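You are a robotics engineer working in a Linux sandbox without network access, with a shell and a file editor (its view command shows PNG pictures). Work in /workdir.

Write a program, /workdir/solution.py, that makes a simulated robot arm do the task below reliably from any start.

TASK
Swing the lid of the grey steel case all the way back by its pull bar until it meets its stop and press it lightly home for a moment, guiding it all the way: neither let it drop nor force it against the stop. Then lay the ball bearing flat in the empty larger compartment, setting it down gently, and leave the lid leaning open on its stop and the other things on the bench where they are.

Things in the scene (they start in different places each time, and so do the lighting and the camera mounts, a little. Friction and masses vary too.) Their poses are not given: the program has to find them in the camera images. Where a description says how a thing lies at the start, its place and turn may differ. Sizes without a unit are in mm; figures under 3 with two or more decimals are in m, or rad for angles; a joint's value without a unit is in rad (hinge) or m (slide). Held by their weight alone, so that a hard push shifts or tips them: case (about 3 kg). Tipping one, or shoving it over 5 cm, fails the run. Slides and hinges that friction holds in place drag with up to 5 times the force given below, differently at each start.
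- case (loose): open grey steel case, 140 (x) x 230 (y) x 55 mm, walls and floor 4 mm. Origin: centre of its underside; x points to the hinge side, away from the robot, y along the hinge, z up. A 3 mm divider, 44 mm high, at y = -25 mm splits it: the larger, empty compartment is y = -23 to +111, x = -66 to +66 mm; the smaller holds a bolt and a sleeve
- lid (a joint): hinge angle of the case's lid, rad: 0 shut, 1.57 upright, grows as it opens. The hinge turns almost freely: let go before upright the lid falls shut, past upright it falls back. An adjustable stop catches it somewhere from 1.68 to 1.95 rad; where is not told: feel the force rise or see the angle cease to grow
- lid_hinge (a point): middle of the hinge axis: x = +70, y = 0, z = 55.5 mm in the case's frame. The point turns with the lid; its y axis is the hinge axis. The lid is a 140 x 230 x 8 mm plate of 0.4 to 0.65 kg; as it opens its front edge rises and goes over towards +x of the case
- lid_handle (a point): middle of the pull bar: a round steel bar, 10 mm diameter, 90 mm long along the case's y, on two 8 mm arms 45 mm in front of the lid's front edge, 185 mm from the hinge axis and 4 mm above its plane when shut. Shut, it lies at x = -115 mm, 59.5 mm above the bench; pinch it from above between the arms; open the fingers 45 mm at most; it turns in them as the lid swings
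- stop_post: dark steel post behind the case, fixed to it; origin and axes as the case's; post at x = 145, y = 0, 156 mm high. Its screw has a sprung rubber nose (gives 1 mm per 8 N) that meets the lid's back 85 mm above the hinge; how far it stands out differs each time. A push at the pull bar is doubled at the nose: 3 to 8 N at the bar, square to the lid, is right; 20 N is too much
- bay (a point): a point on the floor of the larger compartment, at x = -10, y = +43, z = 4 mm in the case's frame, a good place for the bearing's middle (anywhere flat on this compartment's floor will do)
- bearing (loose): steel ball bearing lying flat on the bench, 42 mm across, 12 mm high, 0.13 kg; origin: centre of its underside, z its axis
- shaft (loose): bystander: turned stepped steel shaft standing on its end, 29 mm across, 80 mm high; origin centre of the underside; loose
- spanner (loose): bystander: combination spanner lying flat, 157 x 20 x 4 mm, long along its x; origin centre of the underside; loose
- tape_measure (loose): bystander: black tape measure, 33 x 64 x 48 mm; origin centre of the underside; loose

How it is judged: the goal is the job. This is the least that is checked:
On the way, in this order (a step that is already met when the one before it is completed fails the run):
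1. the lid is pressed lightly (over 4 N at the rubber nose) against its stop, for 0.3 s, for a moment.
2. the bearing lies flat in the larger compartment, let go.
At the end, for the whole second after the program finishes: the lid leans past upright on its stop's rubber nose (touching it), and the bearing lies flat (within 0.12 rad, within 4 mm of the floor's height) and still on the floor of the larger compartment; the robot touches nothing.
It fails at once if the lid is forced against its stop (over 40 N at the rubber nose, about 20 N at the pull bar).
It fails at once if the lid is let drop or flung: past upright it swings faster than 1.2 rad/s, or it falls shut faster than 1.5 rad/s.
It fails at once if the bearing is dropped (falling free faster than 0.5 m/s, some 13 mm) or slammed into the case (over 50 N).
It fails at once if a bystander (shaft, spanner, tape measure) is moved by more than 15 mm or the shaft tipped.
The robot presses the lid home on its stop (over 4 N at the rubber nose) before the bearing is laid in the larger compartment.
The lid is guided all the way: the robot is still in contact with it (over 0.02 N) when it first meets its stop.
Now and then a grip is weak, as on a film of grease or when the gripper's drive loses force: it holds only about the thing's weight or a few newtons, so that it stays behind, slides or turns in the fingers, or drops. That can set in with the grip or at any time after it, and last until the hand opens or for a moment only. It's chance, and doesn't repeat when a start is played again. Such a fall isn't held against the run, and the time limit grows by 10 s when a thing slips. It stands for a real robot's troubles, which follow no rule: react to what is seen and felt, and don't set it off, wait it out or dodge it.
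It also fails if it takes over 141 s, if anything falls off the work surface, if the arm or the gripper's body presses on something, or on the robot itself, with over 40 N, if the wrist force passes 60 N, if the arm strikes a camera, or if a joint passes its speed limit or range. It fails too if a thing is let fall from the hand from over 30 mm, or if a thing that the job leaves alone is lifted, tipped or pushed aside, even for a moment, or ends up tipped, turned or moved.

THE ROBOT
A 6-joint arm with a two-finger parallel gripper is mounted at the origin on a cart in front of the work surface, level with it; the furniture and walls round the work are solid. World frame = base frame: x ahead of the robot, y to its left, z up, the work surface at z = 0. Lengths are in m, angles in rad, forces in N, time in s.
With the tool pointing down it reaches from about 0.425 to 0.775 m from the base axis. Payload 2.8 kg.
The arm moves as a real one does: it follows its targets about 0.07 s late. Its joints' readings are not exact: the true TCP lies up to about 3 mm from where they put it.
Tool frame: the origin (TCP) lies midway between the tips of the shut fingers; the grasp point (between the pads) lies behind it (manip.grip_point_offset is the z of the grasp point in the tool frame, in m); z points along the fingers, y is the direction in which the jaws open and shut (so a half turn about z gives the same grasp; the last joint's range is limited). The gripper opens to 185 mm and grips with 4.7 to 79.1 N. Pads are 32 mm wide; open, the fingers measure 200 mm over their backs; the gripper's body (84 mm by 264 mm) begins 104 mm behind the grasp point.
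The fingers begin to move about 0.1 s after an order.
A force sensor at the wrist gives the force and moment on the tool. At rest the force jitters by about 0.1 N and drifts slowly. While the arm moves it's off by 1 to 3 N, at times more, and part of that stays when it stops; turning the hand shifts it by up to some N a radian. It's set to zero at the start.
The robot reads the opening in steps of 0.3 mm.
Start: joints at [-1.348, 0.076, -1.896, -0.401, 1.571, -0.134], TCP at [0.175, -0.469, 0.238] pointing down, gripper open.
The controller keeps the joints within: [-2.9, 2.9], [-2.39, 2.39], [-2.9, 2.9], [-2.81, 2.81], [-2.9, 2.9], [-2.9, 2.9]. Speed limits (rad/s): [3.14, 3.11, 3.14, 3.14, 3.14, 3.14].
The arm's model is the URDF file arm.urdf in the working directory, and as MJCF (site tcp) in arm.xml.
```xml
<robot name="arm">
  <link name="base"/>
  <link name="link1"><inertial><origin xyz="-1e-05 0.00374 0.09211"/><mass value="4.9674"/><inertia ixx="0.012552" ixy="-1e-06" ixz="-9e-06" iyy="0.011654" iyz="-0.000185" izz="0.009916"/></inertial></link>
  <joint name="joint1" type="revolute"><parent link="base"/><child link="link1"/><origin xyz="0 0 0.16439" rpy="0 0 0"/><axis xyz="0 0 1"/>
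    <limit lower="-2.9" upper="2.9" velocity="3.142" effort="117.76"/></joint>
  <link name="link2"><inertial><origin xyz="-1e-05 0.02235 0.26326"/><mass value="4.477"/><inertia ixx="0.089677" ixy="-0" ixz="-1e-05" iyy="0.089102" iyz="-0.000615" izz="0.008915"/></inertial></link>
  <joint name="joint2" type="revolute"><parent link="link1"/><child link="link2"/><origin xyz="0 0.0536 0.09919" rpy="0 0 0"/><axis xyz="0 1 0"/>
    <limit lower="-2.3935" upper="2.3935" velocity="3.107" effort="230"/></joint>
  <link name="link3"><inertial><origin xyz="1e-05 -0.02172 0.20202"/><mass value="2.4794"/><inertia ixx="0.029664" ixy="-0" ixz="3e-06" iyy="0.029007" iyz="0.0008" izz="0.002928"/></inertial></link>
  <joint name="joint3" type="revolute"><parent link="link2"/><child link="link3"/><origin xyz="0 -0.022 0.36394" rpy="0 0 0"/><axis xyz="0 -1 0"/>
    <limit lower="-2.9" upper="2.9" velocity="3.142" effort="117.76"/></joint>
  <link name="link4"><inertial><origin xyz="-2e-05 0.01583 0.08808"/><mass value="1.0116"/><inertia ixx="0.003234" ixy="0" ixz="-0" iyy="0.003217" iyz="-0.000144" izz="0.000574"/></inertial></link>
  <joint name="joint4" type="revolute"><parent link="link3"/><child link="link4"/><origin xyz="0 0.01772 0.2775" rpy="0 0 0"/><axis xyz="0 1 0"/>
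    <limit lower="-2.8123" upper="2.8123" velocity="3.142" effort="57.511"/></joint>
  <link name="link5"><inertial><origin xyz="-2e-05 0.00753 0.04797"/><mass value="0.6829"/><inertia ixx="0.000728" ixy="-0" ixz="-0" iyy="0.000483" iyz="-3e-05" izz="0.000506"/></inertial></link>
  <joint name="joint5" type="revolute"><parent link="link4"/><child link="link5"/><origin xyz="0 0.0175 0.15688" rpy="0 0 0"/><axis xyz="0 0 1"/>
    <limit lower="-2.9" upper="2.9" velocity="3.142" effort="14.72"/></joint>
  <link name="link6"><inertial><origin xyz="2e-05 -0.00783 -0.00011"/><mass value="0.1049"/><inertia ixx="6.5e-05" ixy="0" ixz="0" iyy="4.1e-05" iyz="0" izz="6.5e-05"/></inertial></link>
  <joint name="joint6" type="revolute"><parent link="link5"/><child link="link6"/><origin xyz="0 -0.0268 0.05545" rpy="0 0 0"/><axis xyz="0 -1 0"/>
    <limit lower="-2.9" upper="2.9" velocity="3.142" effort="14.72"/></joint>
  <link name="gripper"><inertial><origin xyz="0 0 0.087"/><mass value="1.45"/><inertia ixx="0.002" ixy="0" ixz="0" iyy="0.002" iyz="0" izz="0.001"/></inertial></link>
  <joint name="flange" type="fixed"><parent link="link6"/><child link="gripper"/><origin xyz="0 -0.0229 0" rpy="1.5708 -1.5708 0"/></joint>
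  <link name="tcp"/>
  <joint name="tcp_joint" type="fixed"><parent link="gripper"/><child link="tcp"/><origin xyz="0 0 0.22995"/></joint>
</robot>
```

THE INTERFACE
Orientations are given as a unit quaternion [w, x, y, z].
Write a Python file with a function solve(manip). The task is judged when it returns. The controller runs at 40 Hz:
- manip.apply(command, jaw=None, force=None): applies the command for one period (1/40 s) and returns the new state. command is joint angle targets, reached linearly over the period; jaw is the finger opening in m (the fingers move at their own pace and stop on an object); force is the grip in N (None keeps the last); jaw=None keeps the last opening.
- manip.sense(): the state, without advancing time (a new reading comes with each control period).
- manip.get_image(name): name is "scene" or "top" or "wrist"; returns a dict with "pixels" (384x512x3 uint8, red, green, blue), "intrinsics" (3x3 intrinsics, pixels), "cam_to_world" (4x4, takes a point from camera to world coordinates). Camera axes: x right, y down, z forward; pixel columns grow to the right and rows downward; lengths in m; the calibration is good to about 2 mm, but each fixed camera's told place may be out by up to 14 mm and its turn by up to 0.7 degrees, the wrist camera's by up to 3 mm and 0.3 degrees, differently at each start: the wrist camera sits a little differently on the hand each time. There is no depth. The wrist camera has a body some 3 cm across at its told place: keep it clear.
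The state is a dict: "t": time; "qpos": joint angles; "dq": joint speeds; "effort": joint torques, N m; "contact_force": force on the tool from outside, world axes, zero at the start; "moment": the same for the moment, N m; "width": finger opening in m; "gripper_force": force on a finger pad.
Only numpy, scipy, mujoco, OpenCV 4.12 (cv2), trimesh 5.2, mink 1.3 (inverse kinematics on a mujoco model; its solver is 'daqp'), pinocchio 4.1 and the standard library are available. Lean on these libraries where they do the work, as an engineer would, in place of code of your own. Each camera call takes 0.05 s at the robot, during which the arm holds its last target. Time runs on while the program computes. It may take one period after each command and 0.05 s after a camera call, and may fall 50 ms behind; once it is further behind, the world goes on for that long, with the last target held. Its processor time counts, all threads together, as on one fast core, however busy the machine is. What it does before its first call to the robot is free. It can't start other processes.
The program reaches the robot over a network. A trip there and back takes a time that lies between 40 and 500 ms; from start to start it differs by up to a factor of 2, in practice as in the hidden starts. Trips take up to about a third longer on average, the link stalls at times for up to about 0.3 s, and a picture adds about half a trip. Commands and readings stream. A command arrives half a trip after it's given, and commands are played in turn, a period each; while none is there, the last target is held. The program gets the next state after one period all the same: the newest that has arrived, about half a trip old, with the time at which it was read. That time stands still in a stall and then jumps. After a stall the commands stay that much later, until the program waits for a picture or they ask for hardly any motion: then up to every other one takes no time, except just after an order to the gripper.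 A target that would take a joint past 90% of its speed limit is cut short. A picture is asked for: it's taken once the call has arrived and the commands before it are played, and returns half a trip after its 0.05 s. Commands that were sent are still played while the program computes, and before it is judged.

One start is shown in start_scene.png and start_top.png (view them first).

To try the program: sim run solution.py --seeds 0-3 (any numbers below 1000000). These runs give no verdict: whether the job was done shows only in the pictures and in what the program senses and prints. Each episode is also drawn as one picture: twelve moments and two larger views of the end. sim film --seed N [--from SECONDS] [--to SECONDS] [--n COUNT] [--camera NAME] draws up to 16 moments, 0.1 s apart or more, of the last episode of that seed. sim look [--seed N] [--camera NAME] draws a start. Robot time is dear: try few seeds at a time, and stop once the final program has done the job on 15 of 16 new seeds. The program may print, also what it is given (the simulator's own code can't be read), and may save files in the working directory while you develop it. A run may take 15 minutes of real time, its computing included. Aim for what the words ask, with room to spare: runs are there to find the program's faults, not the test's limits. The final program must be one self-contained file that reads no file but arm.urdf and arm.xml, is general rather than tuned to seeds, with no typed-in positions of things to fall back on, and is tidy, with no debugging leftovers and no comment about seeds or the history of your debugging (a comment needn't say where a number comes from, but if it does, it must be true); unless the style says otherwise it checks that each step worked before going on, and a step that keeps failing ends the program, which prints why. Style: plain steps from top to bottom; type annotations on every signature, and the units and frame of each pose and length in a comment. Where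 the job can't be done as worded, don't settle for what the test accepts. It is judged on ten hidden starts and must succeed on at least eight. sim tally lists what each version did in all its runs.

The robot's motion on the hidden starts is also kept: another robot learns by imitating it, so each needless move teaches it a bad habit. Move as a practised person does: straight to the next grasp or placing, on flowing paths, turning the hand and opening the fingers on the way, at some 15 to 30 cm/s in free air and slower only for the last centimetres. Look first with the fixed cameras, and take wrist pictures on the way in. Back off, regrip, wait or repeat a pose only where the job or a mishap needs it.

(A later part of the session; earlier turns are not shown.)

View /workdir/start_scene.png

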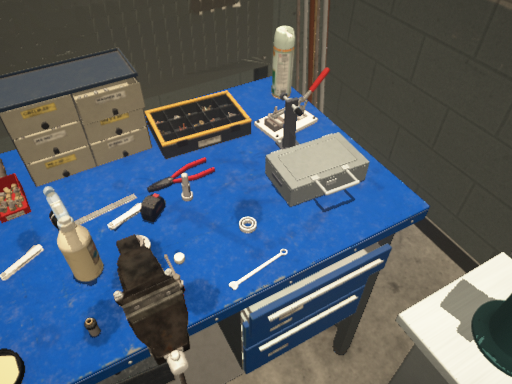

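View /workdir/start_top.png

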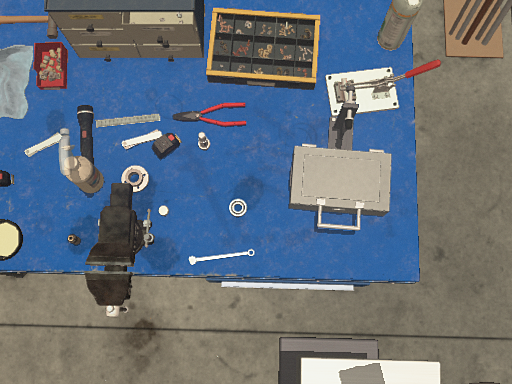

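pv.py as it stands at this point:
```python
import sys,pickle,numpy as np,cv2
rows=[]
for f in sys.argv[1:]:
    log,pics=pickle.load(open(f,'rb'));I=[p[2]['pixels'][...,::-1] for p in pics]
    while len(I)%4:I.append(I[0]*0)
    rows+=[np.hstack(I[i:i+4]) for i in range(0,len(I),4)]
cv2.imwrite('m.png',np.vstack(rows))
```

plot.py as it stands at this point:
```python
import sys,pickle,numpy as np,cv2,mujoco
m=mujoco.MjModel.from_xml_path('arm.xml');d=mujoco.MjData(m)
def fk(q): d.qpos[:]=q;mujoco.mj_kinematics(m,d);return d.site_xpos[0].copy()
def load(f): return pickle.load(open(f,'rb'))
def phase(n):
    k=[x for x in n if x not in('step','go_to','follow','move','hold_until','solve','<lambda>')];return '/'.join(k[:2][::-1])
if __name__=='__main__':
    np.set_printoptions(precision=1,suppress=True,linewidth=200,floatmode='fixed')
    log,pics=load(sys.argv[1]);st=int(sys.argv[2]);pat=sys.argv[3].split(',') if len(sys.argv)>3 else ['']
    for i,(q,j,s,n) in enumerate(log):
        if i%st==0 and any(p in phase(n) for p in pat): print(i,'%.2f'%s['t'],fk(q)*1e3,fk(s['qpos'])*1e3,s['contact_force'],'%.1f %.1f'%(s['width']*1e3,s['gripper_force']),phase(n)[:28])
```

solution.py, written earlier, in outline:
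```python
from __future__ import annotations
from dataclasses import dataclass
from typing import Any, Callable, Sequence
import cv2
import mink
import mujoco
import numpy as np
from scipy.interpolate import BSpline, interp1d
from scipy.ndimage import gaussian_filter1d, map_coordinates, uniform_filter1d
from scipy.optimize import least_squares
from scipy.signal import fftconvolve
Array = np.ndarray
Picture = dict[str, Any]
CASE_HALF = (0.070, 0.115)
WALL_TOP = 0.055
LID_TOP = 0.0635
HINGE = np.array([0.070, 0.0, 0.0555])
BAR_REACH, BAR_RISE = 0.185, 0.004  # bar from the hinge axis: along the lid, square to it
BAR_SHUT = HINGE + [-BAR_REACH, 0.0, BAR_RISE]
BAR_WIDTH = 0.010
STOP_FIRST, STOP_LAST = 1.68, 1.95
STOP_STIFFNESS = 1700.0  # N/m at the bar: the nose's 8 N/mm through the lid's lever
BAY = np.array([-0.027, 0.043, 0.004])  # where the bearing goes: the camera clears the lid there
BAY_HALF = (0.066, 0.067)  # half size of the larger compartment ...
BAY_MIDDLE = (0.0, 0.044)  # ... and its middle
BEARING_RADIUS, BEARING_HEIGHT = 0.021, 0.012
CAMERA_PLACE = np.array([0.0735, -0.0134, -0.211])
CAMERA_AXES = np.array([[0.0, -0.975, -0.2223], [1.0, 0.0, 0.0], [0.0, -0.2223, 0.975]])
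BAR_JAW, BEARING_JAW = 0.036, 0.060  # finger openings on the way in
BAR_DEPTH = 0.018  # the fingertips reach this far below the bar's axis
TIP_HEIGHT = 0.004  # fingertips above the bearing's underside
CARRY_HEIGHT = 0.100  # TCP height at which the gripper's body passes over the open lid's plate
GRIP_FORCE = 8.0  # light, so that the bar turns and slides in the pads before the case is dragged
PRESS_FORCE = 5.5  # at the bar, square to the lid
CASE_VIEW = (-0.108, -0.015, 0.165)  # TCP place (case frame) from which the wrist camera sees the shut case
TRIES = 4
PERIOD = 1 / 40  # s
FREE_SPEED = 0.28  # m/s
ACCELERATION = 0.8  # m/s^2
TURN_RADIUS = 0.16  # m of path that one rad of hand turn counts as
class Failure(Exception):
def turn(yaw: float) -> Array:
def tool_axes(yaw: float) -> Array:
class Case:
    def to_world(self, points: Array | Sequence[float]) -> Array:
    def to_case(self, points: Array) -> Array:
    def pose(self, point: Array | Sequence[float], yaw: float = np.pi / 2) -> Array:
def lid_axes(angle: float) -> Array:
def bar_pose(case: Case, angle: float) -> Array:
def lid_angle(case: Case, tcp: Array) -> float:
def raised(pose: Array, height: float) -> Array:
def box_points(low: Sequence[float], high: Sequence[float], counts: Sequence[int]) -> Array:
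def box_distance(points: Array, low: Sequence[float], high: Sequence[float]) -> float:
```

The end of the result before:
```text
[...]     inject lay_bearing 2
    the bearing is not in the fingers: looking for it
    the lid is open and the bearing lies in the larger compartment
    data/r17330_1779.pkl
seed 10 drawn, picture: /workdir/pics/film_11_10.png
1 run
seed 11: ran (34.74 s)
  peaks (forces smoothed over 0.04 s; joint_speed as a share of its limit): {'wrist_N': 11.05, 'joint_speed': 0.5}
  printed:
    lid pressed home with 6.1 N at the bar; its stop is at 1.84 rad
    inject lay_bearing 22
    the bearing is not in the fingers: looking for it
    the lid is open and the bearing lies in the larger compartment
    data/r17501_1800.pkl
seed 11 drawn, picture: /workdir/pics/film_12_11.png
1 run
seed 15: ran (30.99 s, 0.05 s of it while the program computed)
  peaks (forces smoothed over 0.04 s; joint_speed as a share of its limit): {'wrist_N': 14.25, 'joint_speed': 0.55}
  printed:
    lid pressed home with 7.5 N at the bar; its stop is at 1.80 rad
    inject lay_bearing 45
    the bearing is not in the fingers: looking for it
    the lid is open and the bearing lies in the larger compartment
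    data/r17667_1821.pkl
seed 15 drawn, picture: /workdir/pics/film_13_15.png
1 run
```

```bash
cd /workdir; python pv.py $(ls -tr data/r*|tail -3); python -c "
import cv2;cv2.imwrite('m.png',cv2.resize(cv2.imread('m.png'),None,fx=.75,fy=.75,interpolation=cv2.INTER_AREA))"; python plot.py data/r17330_1779.pkl 10 | cut -c1-120 | sed -n 17,120p
```

View /workdir/m.png

```text
160 5.34 [416.5 186.9  78.3] [416.1 176.6 165.0] [ 0.7 -0.9 -0.4] 36.0 0.0 send/_inj
170 5.58 [416.6 188.0  45.9] [421.8 179.6 152.5] [ 1.1 -0.2  1.9] 36.0 0.0 send/_inj
180 5.81 [416.6 188.0  41.5] [421.0 185.9  95.3] [ 1.2 -0.9 -1.7] 36.0 0.0 grip/_inj
190 6.08 [416.6 188.0  41.5] [419.2 187.4  50.0] [ 0.3 -0.2  0.2] 36.0 0.0 grip/_inj
200 6.33 [416.6 188.0  41.5] [418.1 187.6  41.3] [ 1.0 -0.3 -0.2] 34.7 0.0 grip/_inj
210 6.58 [416.6 188.0  43.1] [416.9 187.9  41.0] [ 3.0 -0.8 -2.1] 9.8 8.0 send/_inj
220 6.83 [418.9 187.6  67.0] [416.9 187.9  41.5] [ 4.1 -0.8 -2.1] 9.8 8.0 send/_inj
230 7.08 [430.3 185.5 107.9] [417.0 188.0  42.3] [ 0.6 -2.5 -2.6] 9.8 8.0 send/_inj
240 7.33 [452.7 181.3 148.0] [414.0 187.2  59.3] [ 1.1 -0.8  0.4] 25.6 0.0 send/_inj
250 7.59 [484.0 175.5 181.2] [423.7 187.7 100.2] [0.7 0.3 0.7] 17.4 0.0 send/_inj
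260 7.83 [506.4 171.3 197.0] [443.7 184.6 139.0] [ 0.6 -0.4  0.8] 0.5 0.0 send/_inj
270 8.09 [506.4 171.3 197.0] [476.2 179.0 177.1] [0.6 0.5 0.7] 0.5 0.0 release/_inj
280 8.33 [506.4 171.3 197.0] [504.9 174.3 199.0] [ 2.0 -0.6  1.6] 0.5 0.0 release/_inj
290 8.59 [506.2 171.3 196.9] [504.8 172.3 196.5] [ 0.7 -0.6  0.4] 6.7 0.0 send/_inj
300 8.84 [482.5 171.5 188.1] [506.1 171.4 196.8] [ 0.5 -0.6 -0.0] 34.7 0.0 send/_inj
310 9.09 [432.8 171.9 169.5] [506.3 171.3 196.9] [ 0.9 -0.8  0.2] 36.0 0.0 send/_inj
320 9.33 [420.7 172.0 165.0] [490.6 169.4 189.4] [ 3.0 -2.9 -0.6] 36.0 0.0 send/_inj
330 10.34 [419.0 175.5 149.0] [420.8 172.0 165.0] [ 0.9 -0.5  0.0] 36.0 0.0 send/_inj
340 10.59 [414.7 184.7  90.3] [420.8 172.0 165.0] [ 1.0 -0.5 -0.2] 36.0 0.0 send/_inj
350 10.84 [413.5 187.1  50.4] [421.6 175.9 154.6] [ 0.4 -1.1  0.6] 36.0 0.0 send/_inj
360 11.06 [413.5 187.2  41.5] [417.0 183.9 105.2] [ 0.4 -0.8 -1.9] 36.0 0.0 grip/_inj
370 11.33 [413.5 187.2  41.5] [413.1 187.0  54.0] [ 0.7 -1.2  0.8] 36.0 0.0 grip/_inj
380 11.57 [413.5 187.2  41.5] [413.2 187.2  41.8] [ 1.2 -0.7  0.1] 36.0 0.0 grip/_inj
390 11.84 [413.5 187.2  41.6] [413.5 187.2  42.0] [ 3.6 -1.3 -1.8] 9.8 8.0 send/_inj
400 12.09 [414.6 187.0  57.8] [413.5 187.2  42.0] [ 3.7 -1.5 -1.8] 9.8 8.0 send/_inj
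410 12.33 [422.5 185.6  94.9] [413.5 187.2  41.9] [ 3.2 -1.7  2.9] 9.8 8.0 send/_inj
420 12.59 [441.9 182.1 136.5] [410.5 186.4  49.8] [ 3.2 -1.9 -3.3] 9.8 8.0 send/_inj
430 12.83 [470.8 176.9 172.1] [415.4 186.6  82.9] [-1.5 -2.3 -2.5] 9.8 8.0 send/_inj
440 13.09 [507.4 170.3 199.3] [434.3 184.4 127.2] [-5.0 -0.1  0.5] 9.8 8.0 send/_inj
450 13.34 [548.0 163.0 216.1] [462.8 179.9 163.8] [-3.2 -0.2  0.3] 9.8 8.0 send/_inj
460 13.59 [578.1 157.6 221.8] [500.0 173.9 195.8] [-5.7 -2.3  7.1] 9.8 8.0 send/_inj
470 13.83 [597.3 154.2 222.9] [540.8 167.0 215.2] [-3.2 -4.4 10.1] 9.8 8.0 send/_inj
480 14.06 [607.5 152.3 222.8] [571.6 161.4 222.8] [-3.1 -3.8 11.8] 9.8 8.0 send/_inj
490 14.34 [610.6 151.8 222.8] [595.8 157.0 224.8] [ 0.2 -3.5 11.3] 9.8 8.0 send/_inj
500 14.58 [613.6 151.2 222.8] [606.8 155.0 224.7] [ 0.8 -4.4  9.9] 9.8 8.0 send/_inj
510 14.83 [616.6 150.7 222.7] [610.7 154.3 224.5] [ 0.4 -3.7  9.0] 9.8 8.0 send/_inj
520 15.08 [618.6 150.3 222.7] [613.2 153.8 224.3] [ 0.8 -4.1  8.2] 9.8 8.0 send/_inj
530 15.33 [619.8 150.1 222.7] [616.1 153.3 224.0] [ 0.6 -3.9  7.7] 9.8 8.0 send/_inj
540 15.59 [622.5 149.6 222.4] [618.6 152.8 223.8] [ 1.0 -4.0  7.3] 9.8 8.0 send/_inj
550 15.84 [623.4 149.5 222.5] [619.5 152.7 223.7] [ 1.2 -3.9  6.4] 9.8 8.0 send/_inj
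560 16.07 [625.8 149.0 222.2] [621.9 152.2 223.4] [ 0.9 -4.2  6.8] 9.8 8.0 send/_inj
570 16.32 [626.8 148.9 222.2] [622.9 152.1 223.3] [ 0.5 -4.2  6.4] 9.8 8.0 send/_inj
580 16.57 [629.3 148.4 221.9] [625.3 151.6 222.9] [ 1.2 -3.7  5.5] 9.8 8.0 send/_inj
590 16.83 [631.0 148.1 221.6] [626.8 151.3 222.7] [ 1.2 -3.6  5.7] 9.8 8.0 send/_inj
600 17.07 [632.1 147.9 221.5] [628.4 151.0 222.5] [ 1.1 -3.3  5.2] 9.8 8.0 send/_inj
610 17.34 [634.6 147.5 221.1] [630.7 150.6 222.1] [ 1.1 -3.9  5.0] 9.8 8.0 send/_inj
620 17.59 [635.4 147.3 221.0] [631.5 150.4 221.9] [ 1.3 -1.1  4.3] 9.8 8.0 send/_inj
630 17.83 [638.0 146.9 220.5] [634.3 149.8 221.4] [2.9 5.1 4.5] 9.8 8.0 send/_inj
640 18.09 [639.4 146.6 220.2] [635.1 149.2 221.2] [2.5 4.2 4.3] 9.8 8.0 send/_inj
650 18.34 [641.3 146.3 219.8] [637.6 148.7 220.7] [2.8 4.2 4.1] 9.8 8.0 send/_inj
660 18.59 [644.1 145.8 219.1] [639.5 148.3 220.2] [2.7 3.8 3.8] 9.8 8.0 send/_inj
670 18.82 [645.1 145.6 218.9] [640.9 147.8 219.9] [2.7 4.0 3.3] 9.8 8.0 send/_inj
680 19.08 [647.9 145.1 218.1] [643.8 147.2 219.1] [2.8 4.2 3.6] 9.8 8.0 send/_inj
690 19.34 [648.7 144.9 217.9] [644.8 147.0 218.9] [2.3 4.1 3.3] 9.8 8.0 send/_inj
700 19.58 [649.8 144.7 217.7] [647.3 146.0 218.2] [0.0 4.4 5.1] 9.8 8.0 send/_inj
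710 19.83 [649.0 144.9 218.0] [648.4 145.7 217.9] [-1.5  4.0  5.8] 9.8 8.0 send/_inj
720 20.07 [649.0 144.9 218.1] [649.4 145.6 217.6] [-3.2  3.9  6.7] 9.8 8.0 send/_inj
730 20.33 [647.6 145.1 218.6] [649.4 145.6 217.6] [-3.1  3.8  6.8] 9.8 8.0 send/_inj
740 20.57 [646.3 145.4 219.1] [649.4 145.6 217.6] [-3.1  3.7  6.7] 9.8 8.0 release/_inj
750 20.84 [646.3 145.4 219.1] [649.4 145.5 217.6] [-3.2  3.7  4.1] 9.8 8.0 release/_inj
760 21.09 [646.3 145.4 219.1] [647.9 145.4 218.0] [0.2 4.2 4.2] 9.8 8.0 release/_inj
770 21.34 [646.3 145.4 219.8] [646.4 144.6 217.2] [ 1.1 -1.0 -0.1] 17.1 0.0 send/_inj
780 21.58 [640.0 154.4 247.0] [646.0 144.5 218.4] [ 1.3 -0.6 -0.1] 29.8 0.0 send/_inj
790 21.84 [604.8 204.8 271.0] [645.9 144.5 218.7] [ 1.3 -0.8 -0.6] 30.0 0.0 send/_inj
800 22.07 [564.6 261.8 273.2] [642.4 146.3 233.9] [ 1.3 -2.8 -1.5] 30.0 0.0 send/_inj
810 22.34 [521.4 312.5 253.6] [613.7 194.9 273.7] [ 2.0 -1.1  3.9] 43.0 0.0 send/_inj
820 22.59 [478.6 352.4 215.9] [571.3 252.4 275.6] [ 1.0 -0.0 -1.0] 59.8 0.0 send/_inj
830 22.83 [438.1 383.4 168.3] [530.5 303.5 260.8] [0.7 0.4 0.9] 60.1 0.0 send/_inj
840 23.07 [402.5 406.4 119.2] [490.2 342.8 228.3] [2.1 0.5 1.2] 60.1 0.0 send/_inj
850 23.34 [389.9 413.7 100.4] [445.9 379.1 180.5] [ 2.2 -3.3  1.0] 60.1 0.0 send/_inj
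860 24.35 [389.3 415.4  90.6] [390.1 413.7 100.4] [ 1.2 -0.9  0.2] 60.1 0.0 send/_inj
870 24.60 [388.7 417.6  41.4] [389.8 413.8 100.1] [ 1.2 -0.7  0.2] 60.1 0.0 send/_inj
880 24.84 [388.7 417.8  14.2] [390.5 415.8  94.9] [ 2.0 -0.9  1.6] 60.1 0.0 send/_inj
890 25.09 [388.7 417.9   4.0] [389.1 417.7  47.2] [ 1.4 -0.2 -1.3] 60.1 0.0 send/_inj
900 25.35 [388.7 417.9   4.0] [387.9 417.1  13.3] [ 1.0 -0.8 -0.8] 60.1 0.0 grip/_inj
910 25.60 [388.7 417.9   4.0] [388.6 417.6   3.9] [ 1.4 -1.1 -0.8] 60.1 0.0 grip/_inj
920 25.85 [388.7 417.9   4.2] [388.6 417.6   3.7] [ 1.3 -0.7  0.0] 42.7 8.0 send/_inj
930 26.09 [389.0 417.3  24.7] [388.6 417.7   3.7] [ 1.3 -0.7 -0.0] 42.7 8.0 send/_inj
940 26.34 [395.6 405.9  81.7] [388.5 417.8   3.7] [ 1.3 -0.8 -0.1] 42.7 8.0 send/_inj
950 26.60 [412.6 376.9 108.9] [385.9 415.6  17.0] [ 2.4 -1.0 -2.0] 49.7 0.0 send/_inj
960 26.84 [429.1 348.6 109.8] [389.7 409.5  72.6] [ 0.1 -1.4 -0.1] 18.9 0.0 send/_inj
970 27.07 [430.0 347.1 104.0] [405.8 386.6 107.0] [ 0.8 -1.8  1.2] 0.5 0.0 send/_inj
980 27.35 [430.0 347.1 100.0] [426.0 353.0 110.1] [ 2.3 -2.0 -0.1] 0.5 0.0 stow_bearing/_inj
990 27.59 [430.0 347.1 100.0] [430.1 349.6 108.8] [ 0.6 -0.9  1.7] 0.5 0.0 stow_bearing/_inj
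1000 27.85 [430.0 347.1 100.0] [429.2 347.3  99.8] [ 0.8 -1.0  0.2] 3.6 0.0 stow_bearing/_inj
1010 28.08 [430.0 347.1 100.0] [429.6 347.0  99.8] [ 0.9 -0.9  0.0] 44.0 0.0 stow_bearing/_inj
1020 29.07 [427.3 351.6 100.0] [429.6 346.9  99.6] [ 0.8 -1.0 -0.2] 60.1 0.0 send/_inj
1030 29.30 [412.5 376.7 100.0] [429.6 346.8  99.5] [ 0.9 -0.9  0.1] 60.1 0.0 send/_inj
1040 29.57 [394.5 407.4 100.0] [429.0 348.7  99.7] [ 1.0 -2.0  0.1] 60.1 0.0 send/_inj
1050 29.82 [387.7 418.8 100.0] [416.8 373.0 100.9] [ 0.6 -0.3  2.3] 60.1 0.0 send/_inj
1060 30.79 [388.1 418.5  90.5] [387.8 418.7  99.8] [ 1.0 -0.8  0.1] 60.1 0.0 send/_inj
1070 31.05 [388.6 417.9  41.3] [387.7 419.0  99.9] [ 1.0 -0.6  0.1] 60.1 0.0 send/_inj
1080 31.30 [388.7 417.9  14.2] [390.3 421.2  96.0] [1.6 0.5 2.4] 60.1 0.0 send/_inj
1090 31.55 [388.7 417.9   4.0] [389.5 420.5  47.0] [-0.1 -1.8 -0.8] 60.1 0.0 send/_inj
1100 31.80 [388.7 417.9   4.0] [388.7 419.8  16.4] [ 1.6 -0.9  0.1] 60.1 0.0 grip/_inj
1110 32.05 [388.7 417.9   4.0] [387.7 418.9   4.1] [ 1.2 -0.7 -1.3] 60.1 0.0 grip/_inj
1120 32.30 [388.7 417.9   4.2] [388.4 418.3   3.8] [ 1.0 -0.7 -0.2] 42.7 8.0 send/_inj
1130 32.54 [389.0 417.3  24.7] [388.6 418.0   3.8] [ 0.8 -0.3  1.1] 42.7 8.0 send/_inj
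1140 32.68 [395.6 405.9  81.7] [388.6 417.9   3.8] [ 0.8 -0.2  1.4] 42.7 8.0 send/_inj
1150 33.05 [412.6 376.9 108.9] [388.7 417.7  14.0] [ 1.3 -0.1 -0.1] 42.7 8.0 send/_inj
1160 33.29 [432.0 343.6 109.7] [386.7 411.5  45.5] [ 0.2  1.2 -2.6] 42.7 8.0 send/_inj
1170 33.54 [454.0 305.9 108.2] [401.7 393.0 100.1] [ 0.5 -0.3  0.8] 42.7 8.0 send/_inj
1180 33.79 [479.7 262.0 104.6] [422.6 362.4 111.9] [ 0.5 -1.5 -1.6] 42.7 8.0 send/_inj
1190 34.05 [502.7 222.5  71.8] [442.0 324.9 108.7] [ 1.3 -1.5 -0.7] 42.7 8.0 send/_inj
```

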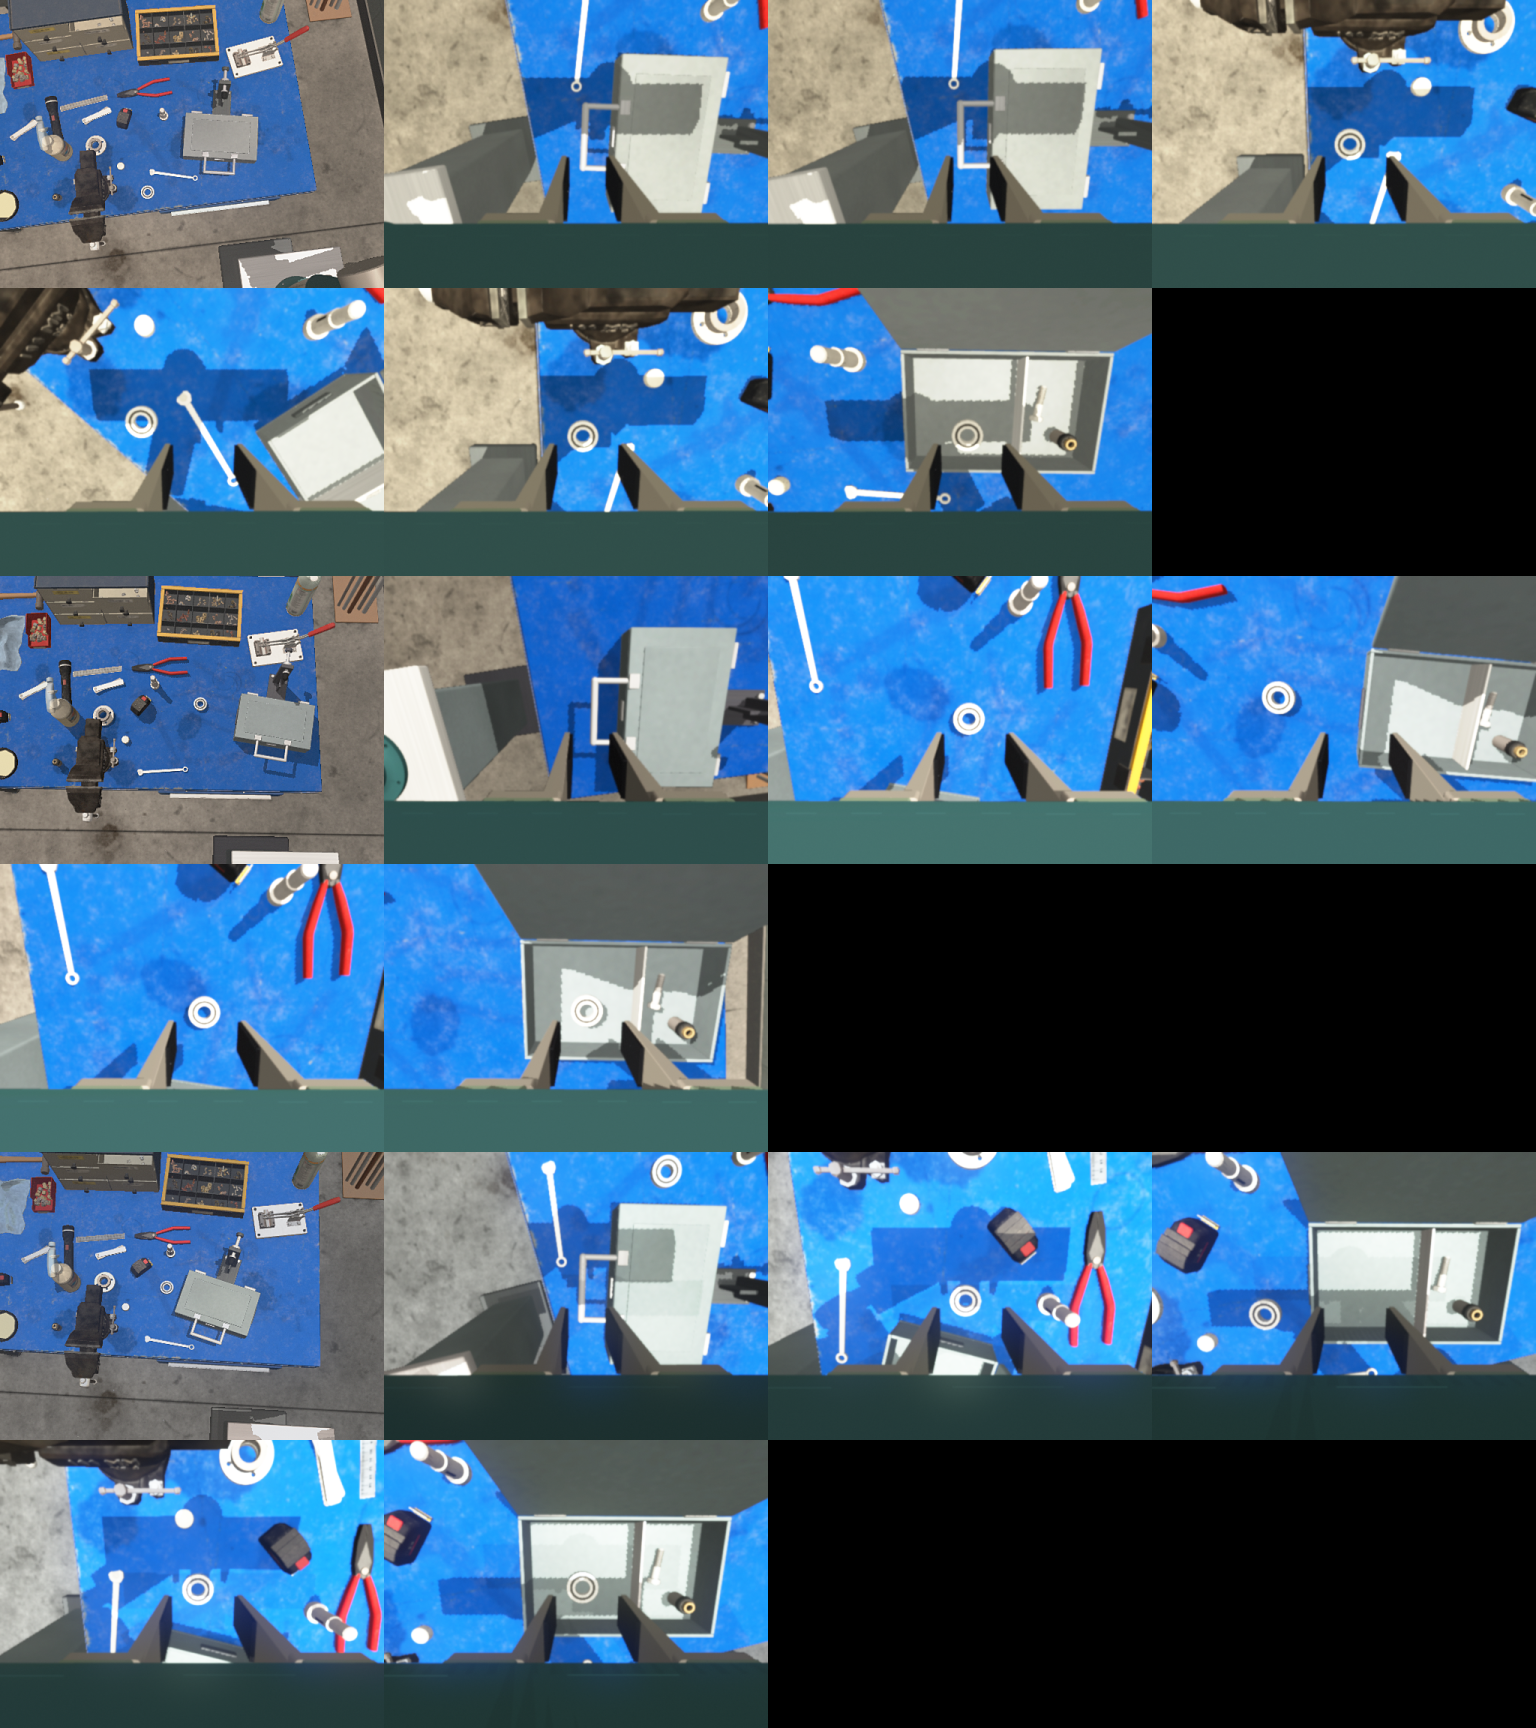

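```bash
cd /workdir; cat > t4.py <<'E'
from plot import *
import glob
np.set_printoptions(precision=2,suppress=True,linewidth=200,floatmode='fixed')
log,pics=load('data/r17330_1779.pkl')
for i in range(385,450,2):
    q,j,s,n=log[i];print(i,'%.2f'%s['t'],(q-log[385][0])[1:4]*1e3,(s['qpos']-log[385][0])[1:4]*1e3,fk(s['qpos'])*1e3,s['contact_force'])
# case position from the last wrist picture vs the first
import solution as S
for n,i,p,st in pics[1:3]:
    p['hidden']=S.hand_mask(p,st['width']);e=S.mount_error(p,st['width']);c=S.find_case(p,np.array([.53,.17]),.05,np.arange(-.3,0,.04),.003);c=S.fit_case(S.shifted(p,e),c);print(e,c.origin*1e3,c.yaw)
E
python t4.py
```

```text
385 11.71 [0.00 0.00 0.00] [-1.28 -0.57 -0.17] [413.47 187.28  41.95] [ 1.03 -0.70  0.20]
387 11.73 [ 0.00  0.00 -0.00] [-1.28 -0.60 -0.19] [413.47 187.27  41.95] [ 1.10 -0.80  0.22]
389 11.82 [ 0.00  0.00 -0.00] [-1.29 -0.50 -0.26] [413.56 187.24  41.99] [ 3.65 -0.37 -1.93]
391 11.85 [-1.32  0.33  1.65] [-1.28 -0.55 -0.33] [413.55 187.23  41.99] [ 3.53 -1.76 -1.87]
393 11.91 [-6.26  1.54  7.79] [-1.28 -0.56 -0.34] [413.54 187.24  41.99] [ 3.62 -1.53 -1.76]
395 11.97 [-17.14   4.36  21.50] [-1.27 -0.55 -0.33] [413.54 187.24  41.98] [ 3.71 -1.48 -1.78]
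397 12.02 [-33.12   8.99  42.10] [-1.27 -0.55 -0.33] [413.54 187.24  41.98] [ 3.70 -1.38 -1.76]
399 12.07 [-51.89  15.19  67.08] [-1.26 -0.55 -0.33] [413.54 187.24  41.98] [ 3.69 -1.46 -1.79]
401 12.12 [-72.44  23.03  95.47] [-1.28 -0.55 -0.33] [413.55 187.24  41.99] [ 3.70 -1.49 -1.69]
403 12.16 [-94.70  32.89 127.59] [-1.27 -0.55 -0.34] [413.54 187.24  41.99] [ 3.70 -1.51 -1.76]
405 12.22 [-118.54   45.25  163.79] [-1.23 -0.56 -0.34] [413.53 187.24  41.96] [ 3.74 -1.72 -1.15]
407 12.26 [-143.62   60.66  204.28] [-1.09 -0.51 -0.41] [413.54 187.24  41.93] [ 3.49 -1.61  1.63]
409 12.32 [-168.76   79.17  247.94] [-1.00 -0.49 -0.46] [413.55 187.25  41.91] [ 3.27 -1.74  2.79]
411 12.36 [-192.33  100.20  292.53] [-0.98 -0.49 -0.43] [413.54 187.23  41.89] [ 3.36 -1.67  2.89]
413 12.41 [-213.24  122.97  336.21] [-1.04 -0.49 -0.39] [413.54 187.24  41.91] [ 3.84 -1.48  2.21]
415 12.47 [-231.26  147.29  378.54] [-5.19  0.09  8.37] [412.37 186.91  42.08] [ 5.33 -0.40 -3.35]
417 12.52 [-246.49  172.93  419.42] [-15.62   1.99  26.00] [410.82 186.49  43.57] [ 3.95 -1.12 -3.54]
419 12.56 [-258.95  199.80  458.75] [-28.77   5.30  44.29] [410.37 186.36  46.56] [ 3.23 -1.15 -3.87]
421 12.62 [-268.70  227.75  496.46] [-51.49  12.59  74.43] [410.72 186.40  52.54] [ 2.76 -3.18 -3.30]
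423 12.66 [-275.81  256.69  532.50] [-69.51  19.32  99.21] [411.14 186.52  57.43] [ 3.24 -3.49 -4.19]
425 12.69 [-280.39  286.50  566.89] [-84.69  25.77 120.81] [411.61 186.66  61.68] [ 3.71 -3.29 -4.55]
427 12.74 [-282.55  317.08  599.63] [-108.58   37.51  156.65] [412.55 186.87  68.58] [ 2.28 -2.12 -2.86]
429 12.82 [-282.43  348.32  630.75] [-146.27   60.38  218.15] [414.76 186.72  80.14] [ 0.34 -2.51 -2.62]
431 12.86 [-280.16  380.15  660.31] [-167.22   75.81  254.97] [416.50 186.51  87.13] [-2.56 -2.40 -2.08]
433 12.92 [-275.85  412.49  688.34] [-194.60  100.27  306.59] [419.75 186.19  97.33] [-3.60 -1.43  0.14]
435 12.97 [-269.63  445.27  714.90] [-215.22  123.54  349.55] [423.34 185.84 106.17] [-3.54  0.15  0.14]
437 13.00 [-261.62  478.42  740.04] [-227.24  140.02  377.42] [426.03 185.53 111.95] [-3.38 -0.41 -0.49]
439 13.07 [-251.93  511.87  763.80] [-247.27  174.74  431.32] [431.89 184.75 123.11] [-3.83  0.66  0.05]
441 13.11 [-240.68  545.58  786.26] [-257.15  197.48  463.63] [435.86 184.16 129.81] [-4.77 -0.71  0.70]
443 13.17 [-227.98  579.48  807.46] [-267.79  230.51  506.99] [441.85 183.24 138.86] [-5.23  0.70  0.18]
445 13.22 [-213.94  613.49  827.43] [-274.02  259.82  542.33] [447.37 182.36 146.30] [-5.09  0.05  1.35]
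447 13.25 [-199.01  646.82  845.83] [-276.79  279.87  564.98] [451.27 181.74 151.12] [-3.81 -0.15  1.33]
449 13.32 [-183.90  678.30  862.20] [-279.17  320.97  608.06] [459.53 180.42 160.39] [-4.73 -1.02  3.31]
0.0018750000000000001 [529.67 167.06   0.00] -0.18326722052201966
0.002 [526.68 166.90   0.00] -0.17763202010349932
```

```bash
cd /workdir; sim film --seed 10 --from 4 --to 26 --n 4 --camera scene; python plot.py data/r17330_1779.pkl 1 | cut -c1-100 | sed -n 205,245p
```

```text
picture: /workdir/pics/part_0_10.png
204 6.43 [416.6 188.0  41.5] [417.4 187.8  41.0] [ 0.7 -0.7  0.3] 20.2 0.0 grip/_inj
205 6.46 [416.6 188.0  41.5] [417.2 187.8  40.9] [ 0.8 -0.5  0.5] 15.5 0.0 grip/_inj
206 6.49 [416.6 188.0  41.5] [416.9 187.9  40.8] [-6.7 -1.9  6.3] 9.6 9.0 grip/_inj
207 6.52 [416.6 188.0  41.6] [416.9 187.9  40.8] [ 1.8 -0.6  1.5] 9.8 8.0 send/_inj
208 6.54 [416.6 188.0  41.8] [416.9 187.9  40.9] [ 2.7 -0.9 -1.2] 9.8 8.0 send/_inj
209 6.57 [416.6 188.0  42.3] [416.9 187.9  40.9] [ 2.9 -0.9 -2.1] 9.8 8.0 send/_inj
210 6.58 [416.6 188.0  43.1] [416.9 187.9  41.0] [ 3.0 -0.8 -2.1] 9.8 8.0 send/_inj
211 6.61 [416.6 188.0  44.3] [416.9 187.9  41.0] [ 3.2 -0.9 -1.9] 9.8 8.0 send/_inj
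212 6.64 [416.7 188.0  45.9] [416.9 187.9  41.1] [ 3.7 -0.7 -2.2] 9.8 8.0 send/_inj
213 6.67 [416.8 188.0  47.8] [416.9 187.9  41.2] [ 3.6 -1.1 -2.1] 9.8 8.0 send/_inj
214 6.67 [416.9 187.9  50.1] [416.9 187.9  41.2] [ 3.7 -1.0 -2.2] 9.8 8.0 send/_inj
215 6.68 [417.1 187.9  52.5] [416.9 187.9  41.2] [ 3.8 -1.1 -2.2] 9.8 8.0 send/_inj
216 6.71 [417.3 187.9  55.1] [416.9 187.9  41.2] [ 3.9 -1.0 -1.9] 9.8 8.0 send/_inj
217 6.77 [417.6 187.8  57.8] [416.9 187.9  41.4] [ 3.8 -0.9 -2.0] 9.8 8.0 send/_inj
218 6.79 [418.0 187.8  60.7] [416.9 187.9  41.4] [ 3.9 -0.9 -2.1] 9.8 8.0 send/_inj
219 6.81 [418.4 187.7  63.7] [416.9 187.9  41.5] [ 4.0 -0.9 -2.0] 9.8 8.0 send/_inj
220 6.83 [418.9 187.6  67.0] [416.9 187.9  41.5] [ 4.1 -0.8 -2.1] 9.8 8.0 send/_inj
221 6.86 [419.5 187.5  70.4] [416.9 187.9  41.5] [ 4.2 -0.8 -2.0] 9.8 8.0 send/_inj
222 6.88 [420.1 187.3  74.1] [416.9 187.9  41.5] [ 4.2 -0.8 -2.2] 9.8 8.0 send/_inj
223 6.92 [421.0 187.2  77.9] [416.9 187.9  41.6] [ 4.5 -0.9 -2.1] 9.8 8.0 send/_inj
224 6.94 [421.9 187.0  82.0] [416.9 187.9  41.6] [ 4.5 -0.8 -2.1] 9.8 8.0 send/_inj
225 6.97 [423.0 186.8  86.2] [416.9 187.9  41.6] [ 4.5 -0.9 -2.2] 9.8 8.0 send/_inj
226 6.97 [424.2 186.6  90.5] [416.9 187.9  41.6] [ 4.4 -0.8 -2.2] 9.8 8.0 send/_inj
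227 7.00 [425.5 186.3  94.9] [416.9 187.9  41.6] [ 4.6 -0.7 -2.3] 9.8 8.0 send/_inj
228 7.04 [427.0 186.1  99.2] [416.9 187.9  41.8] [ 3.2 -1.0 -2.5] 9.8 8.0 send/_inj
229 7.06 [428.6 185.8 103.6] [417.0 187.9  41.9] [ 1.8 -2.0 -2.8] 9.8 8.0 send/_inj
230 7.08 [430.3 185.5 107.9] [417.0 188.0  42.3] [ 0.6 -2.5 -2.6] 9.8 8.0 send/_inj
231 7.12 [432.0 185.1 112.1] [416.9 187.9  43.0] [ 8.9 -1.2 -3.0] 9.8 8.0 send/_inj
232 7.14 [433.9 184.8 116.3] [416.4 187.8  43.7] [ 8.6 -1.5 -3.6] 9.8 8.0 send/_inj
233 7.14 [435.9 184.4 120.5] [416.4 187.8  43.7] [ 8.6 -1.5 -3.6] 9.8 8.0 send/_inj
234 7.17 [438.1 184.0 124.6] [415.5 187.6  44.5] [ 6.3 -1.3 -4.4] 9.8 8.0 send/_inj
235 7.22 [440.3 183.6 128.6] [413.8 187.1  47.1] [ 2.7 -1.7 -3.5] 10.1 1.2 send/_inj
236 7.24 [442.5 183.2 132.6] [413.3 187.0  49.1] [ 0.5 -1.1 -1.6] 11.9 0.0 send/_inj
237 7.27 [444.9 182.8 136.5] [413.2 187.0  51.5] [ 0.9 -1.8 -1.3] 15.0 0.0 send/_inj
238 7.29 [447.4 182.3 140.4] [413.4 187.0  54.2] [ 0.6 -1.8 -1.4] 18.6 0.0 send/_inj
239 7.32 [450.0 181.8 144.2] [413.7 187.1  57.2] [ 1.1 -0.8 -0.1] 22.8 0.0 send/_inj
240 7.33 [452.7 181.3 148.0] [414.0 187.2  59.3] [ 1.1 -0.8  0.4] 25.6 0.0 send/_inj
241 7.36 [455.4 180.8 151.6] [414.4 187.3  62.5] [ 0.9 -1.2 -0.3] 30.0 0.0 send/_inj
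242 7.38 [458.3 180.3 155.2] [414.9 187.5  65.9] [ 0.7 -0.4 -0.8] 34.7 0.0 send/_inj
243 7.41 [461.2 179.7 158.8] [415.4 187.6  69.4] [ 0.4  0.1 -0.0] 38.6 0.0 send/_inj
244 7.43 [464.2 179.2 162.2] [416.0 187.8  73.1] [ 0.4 -1.2 -1.5] 39.4 0.0 send/_inj
```

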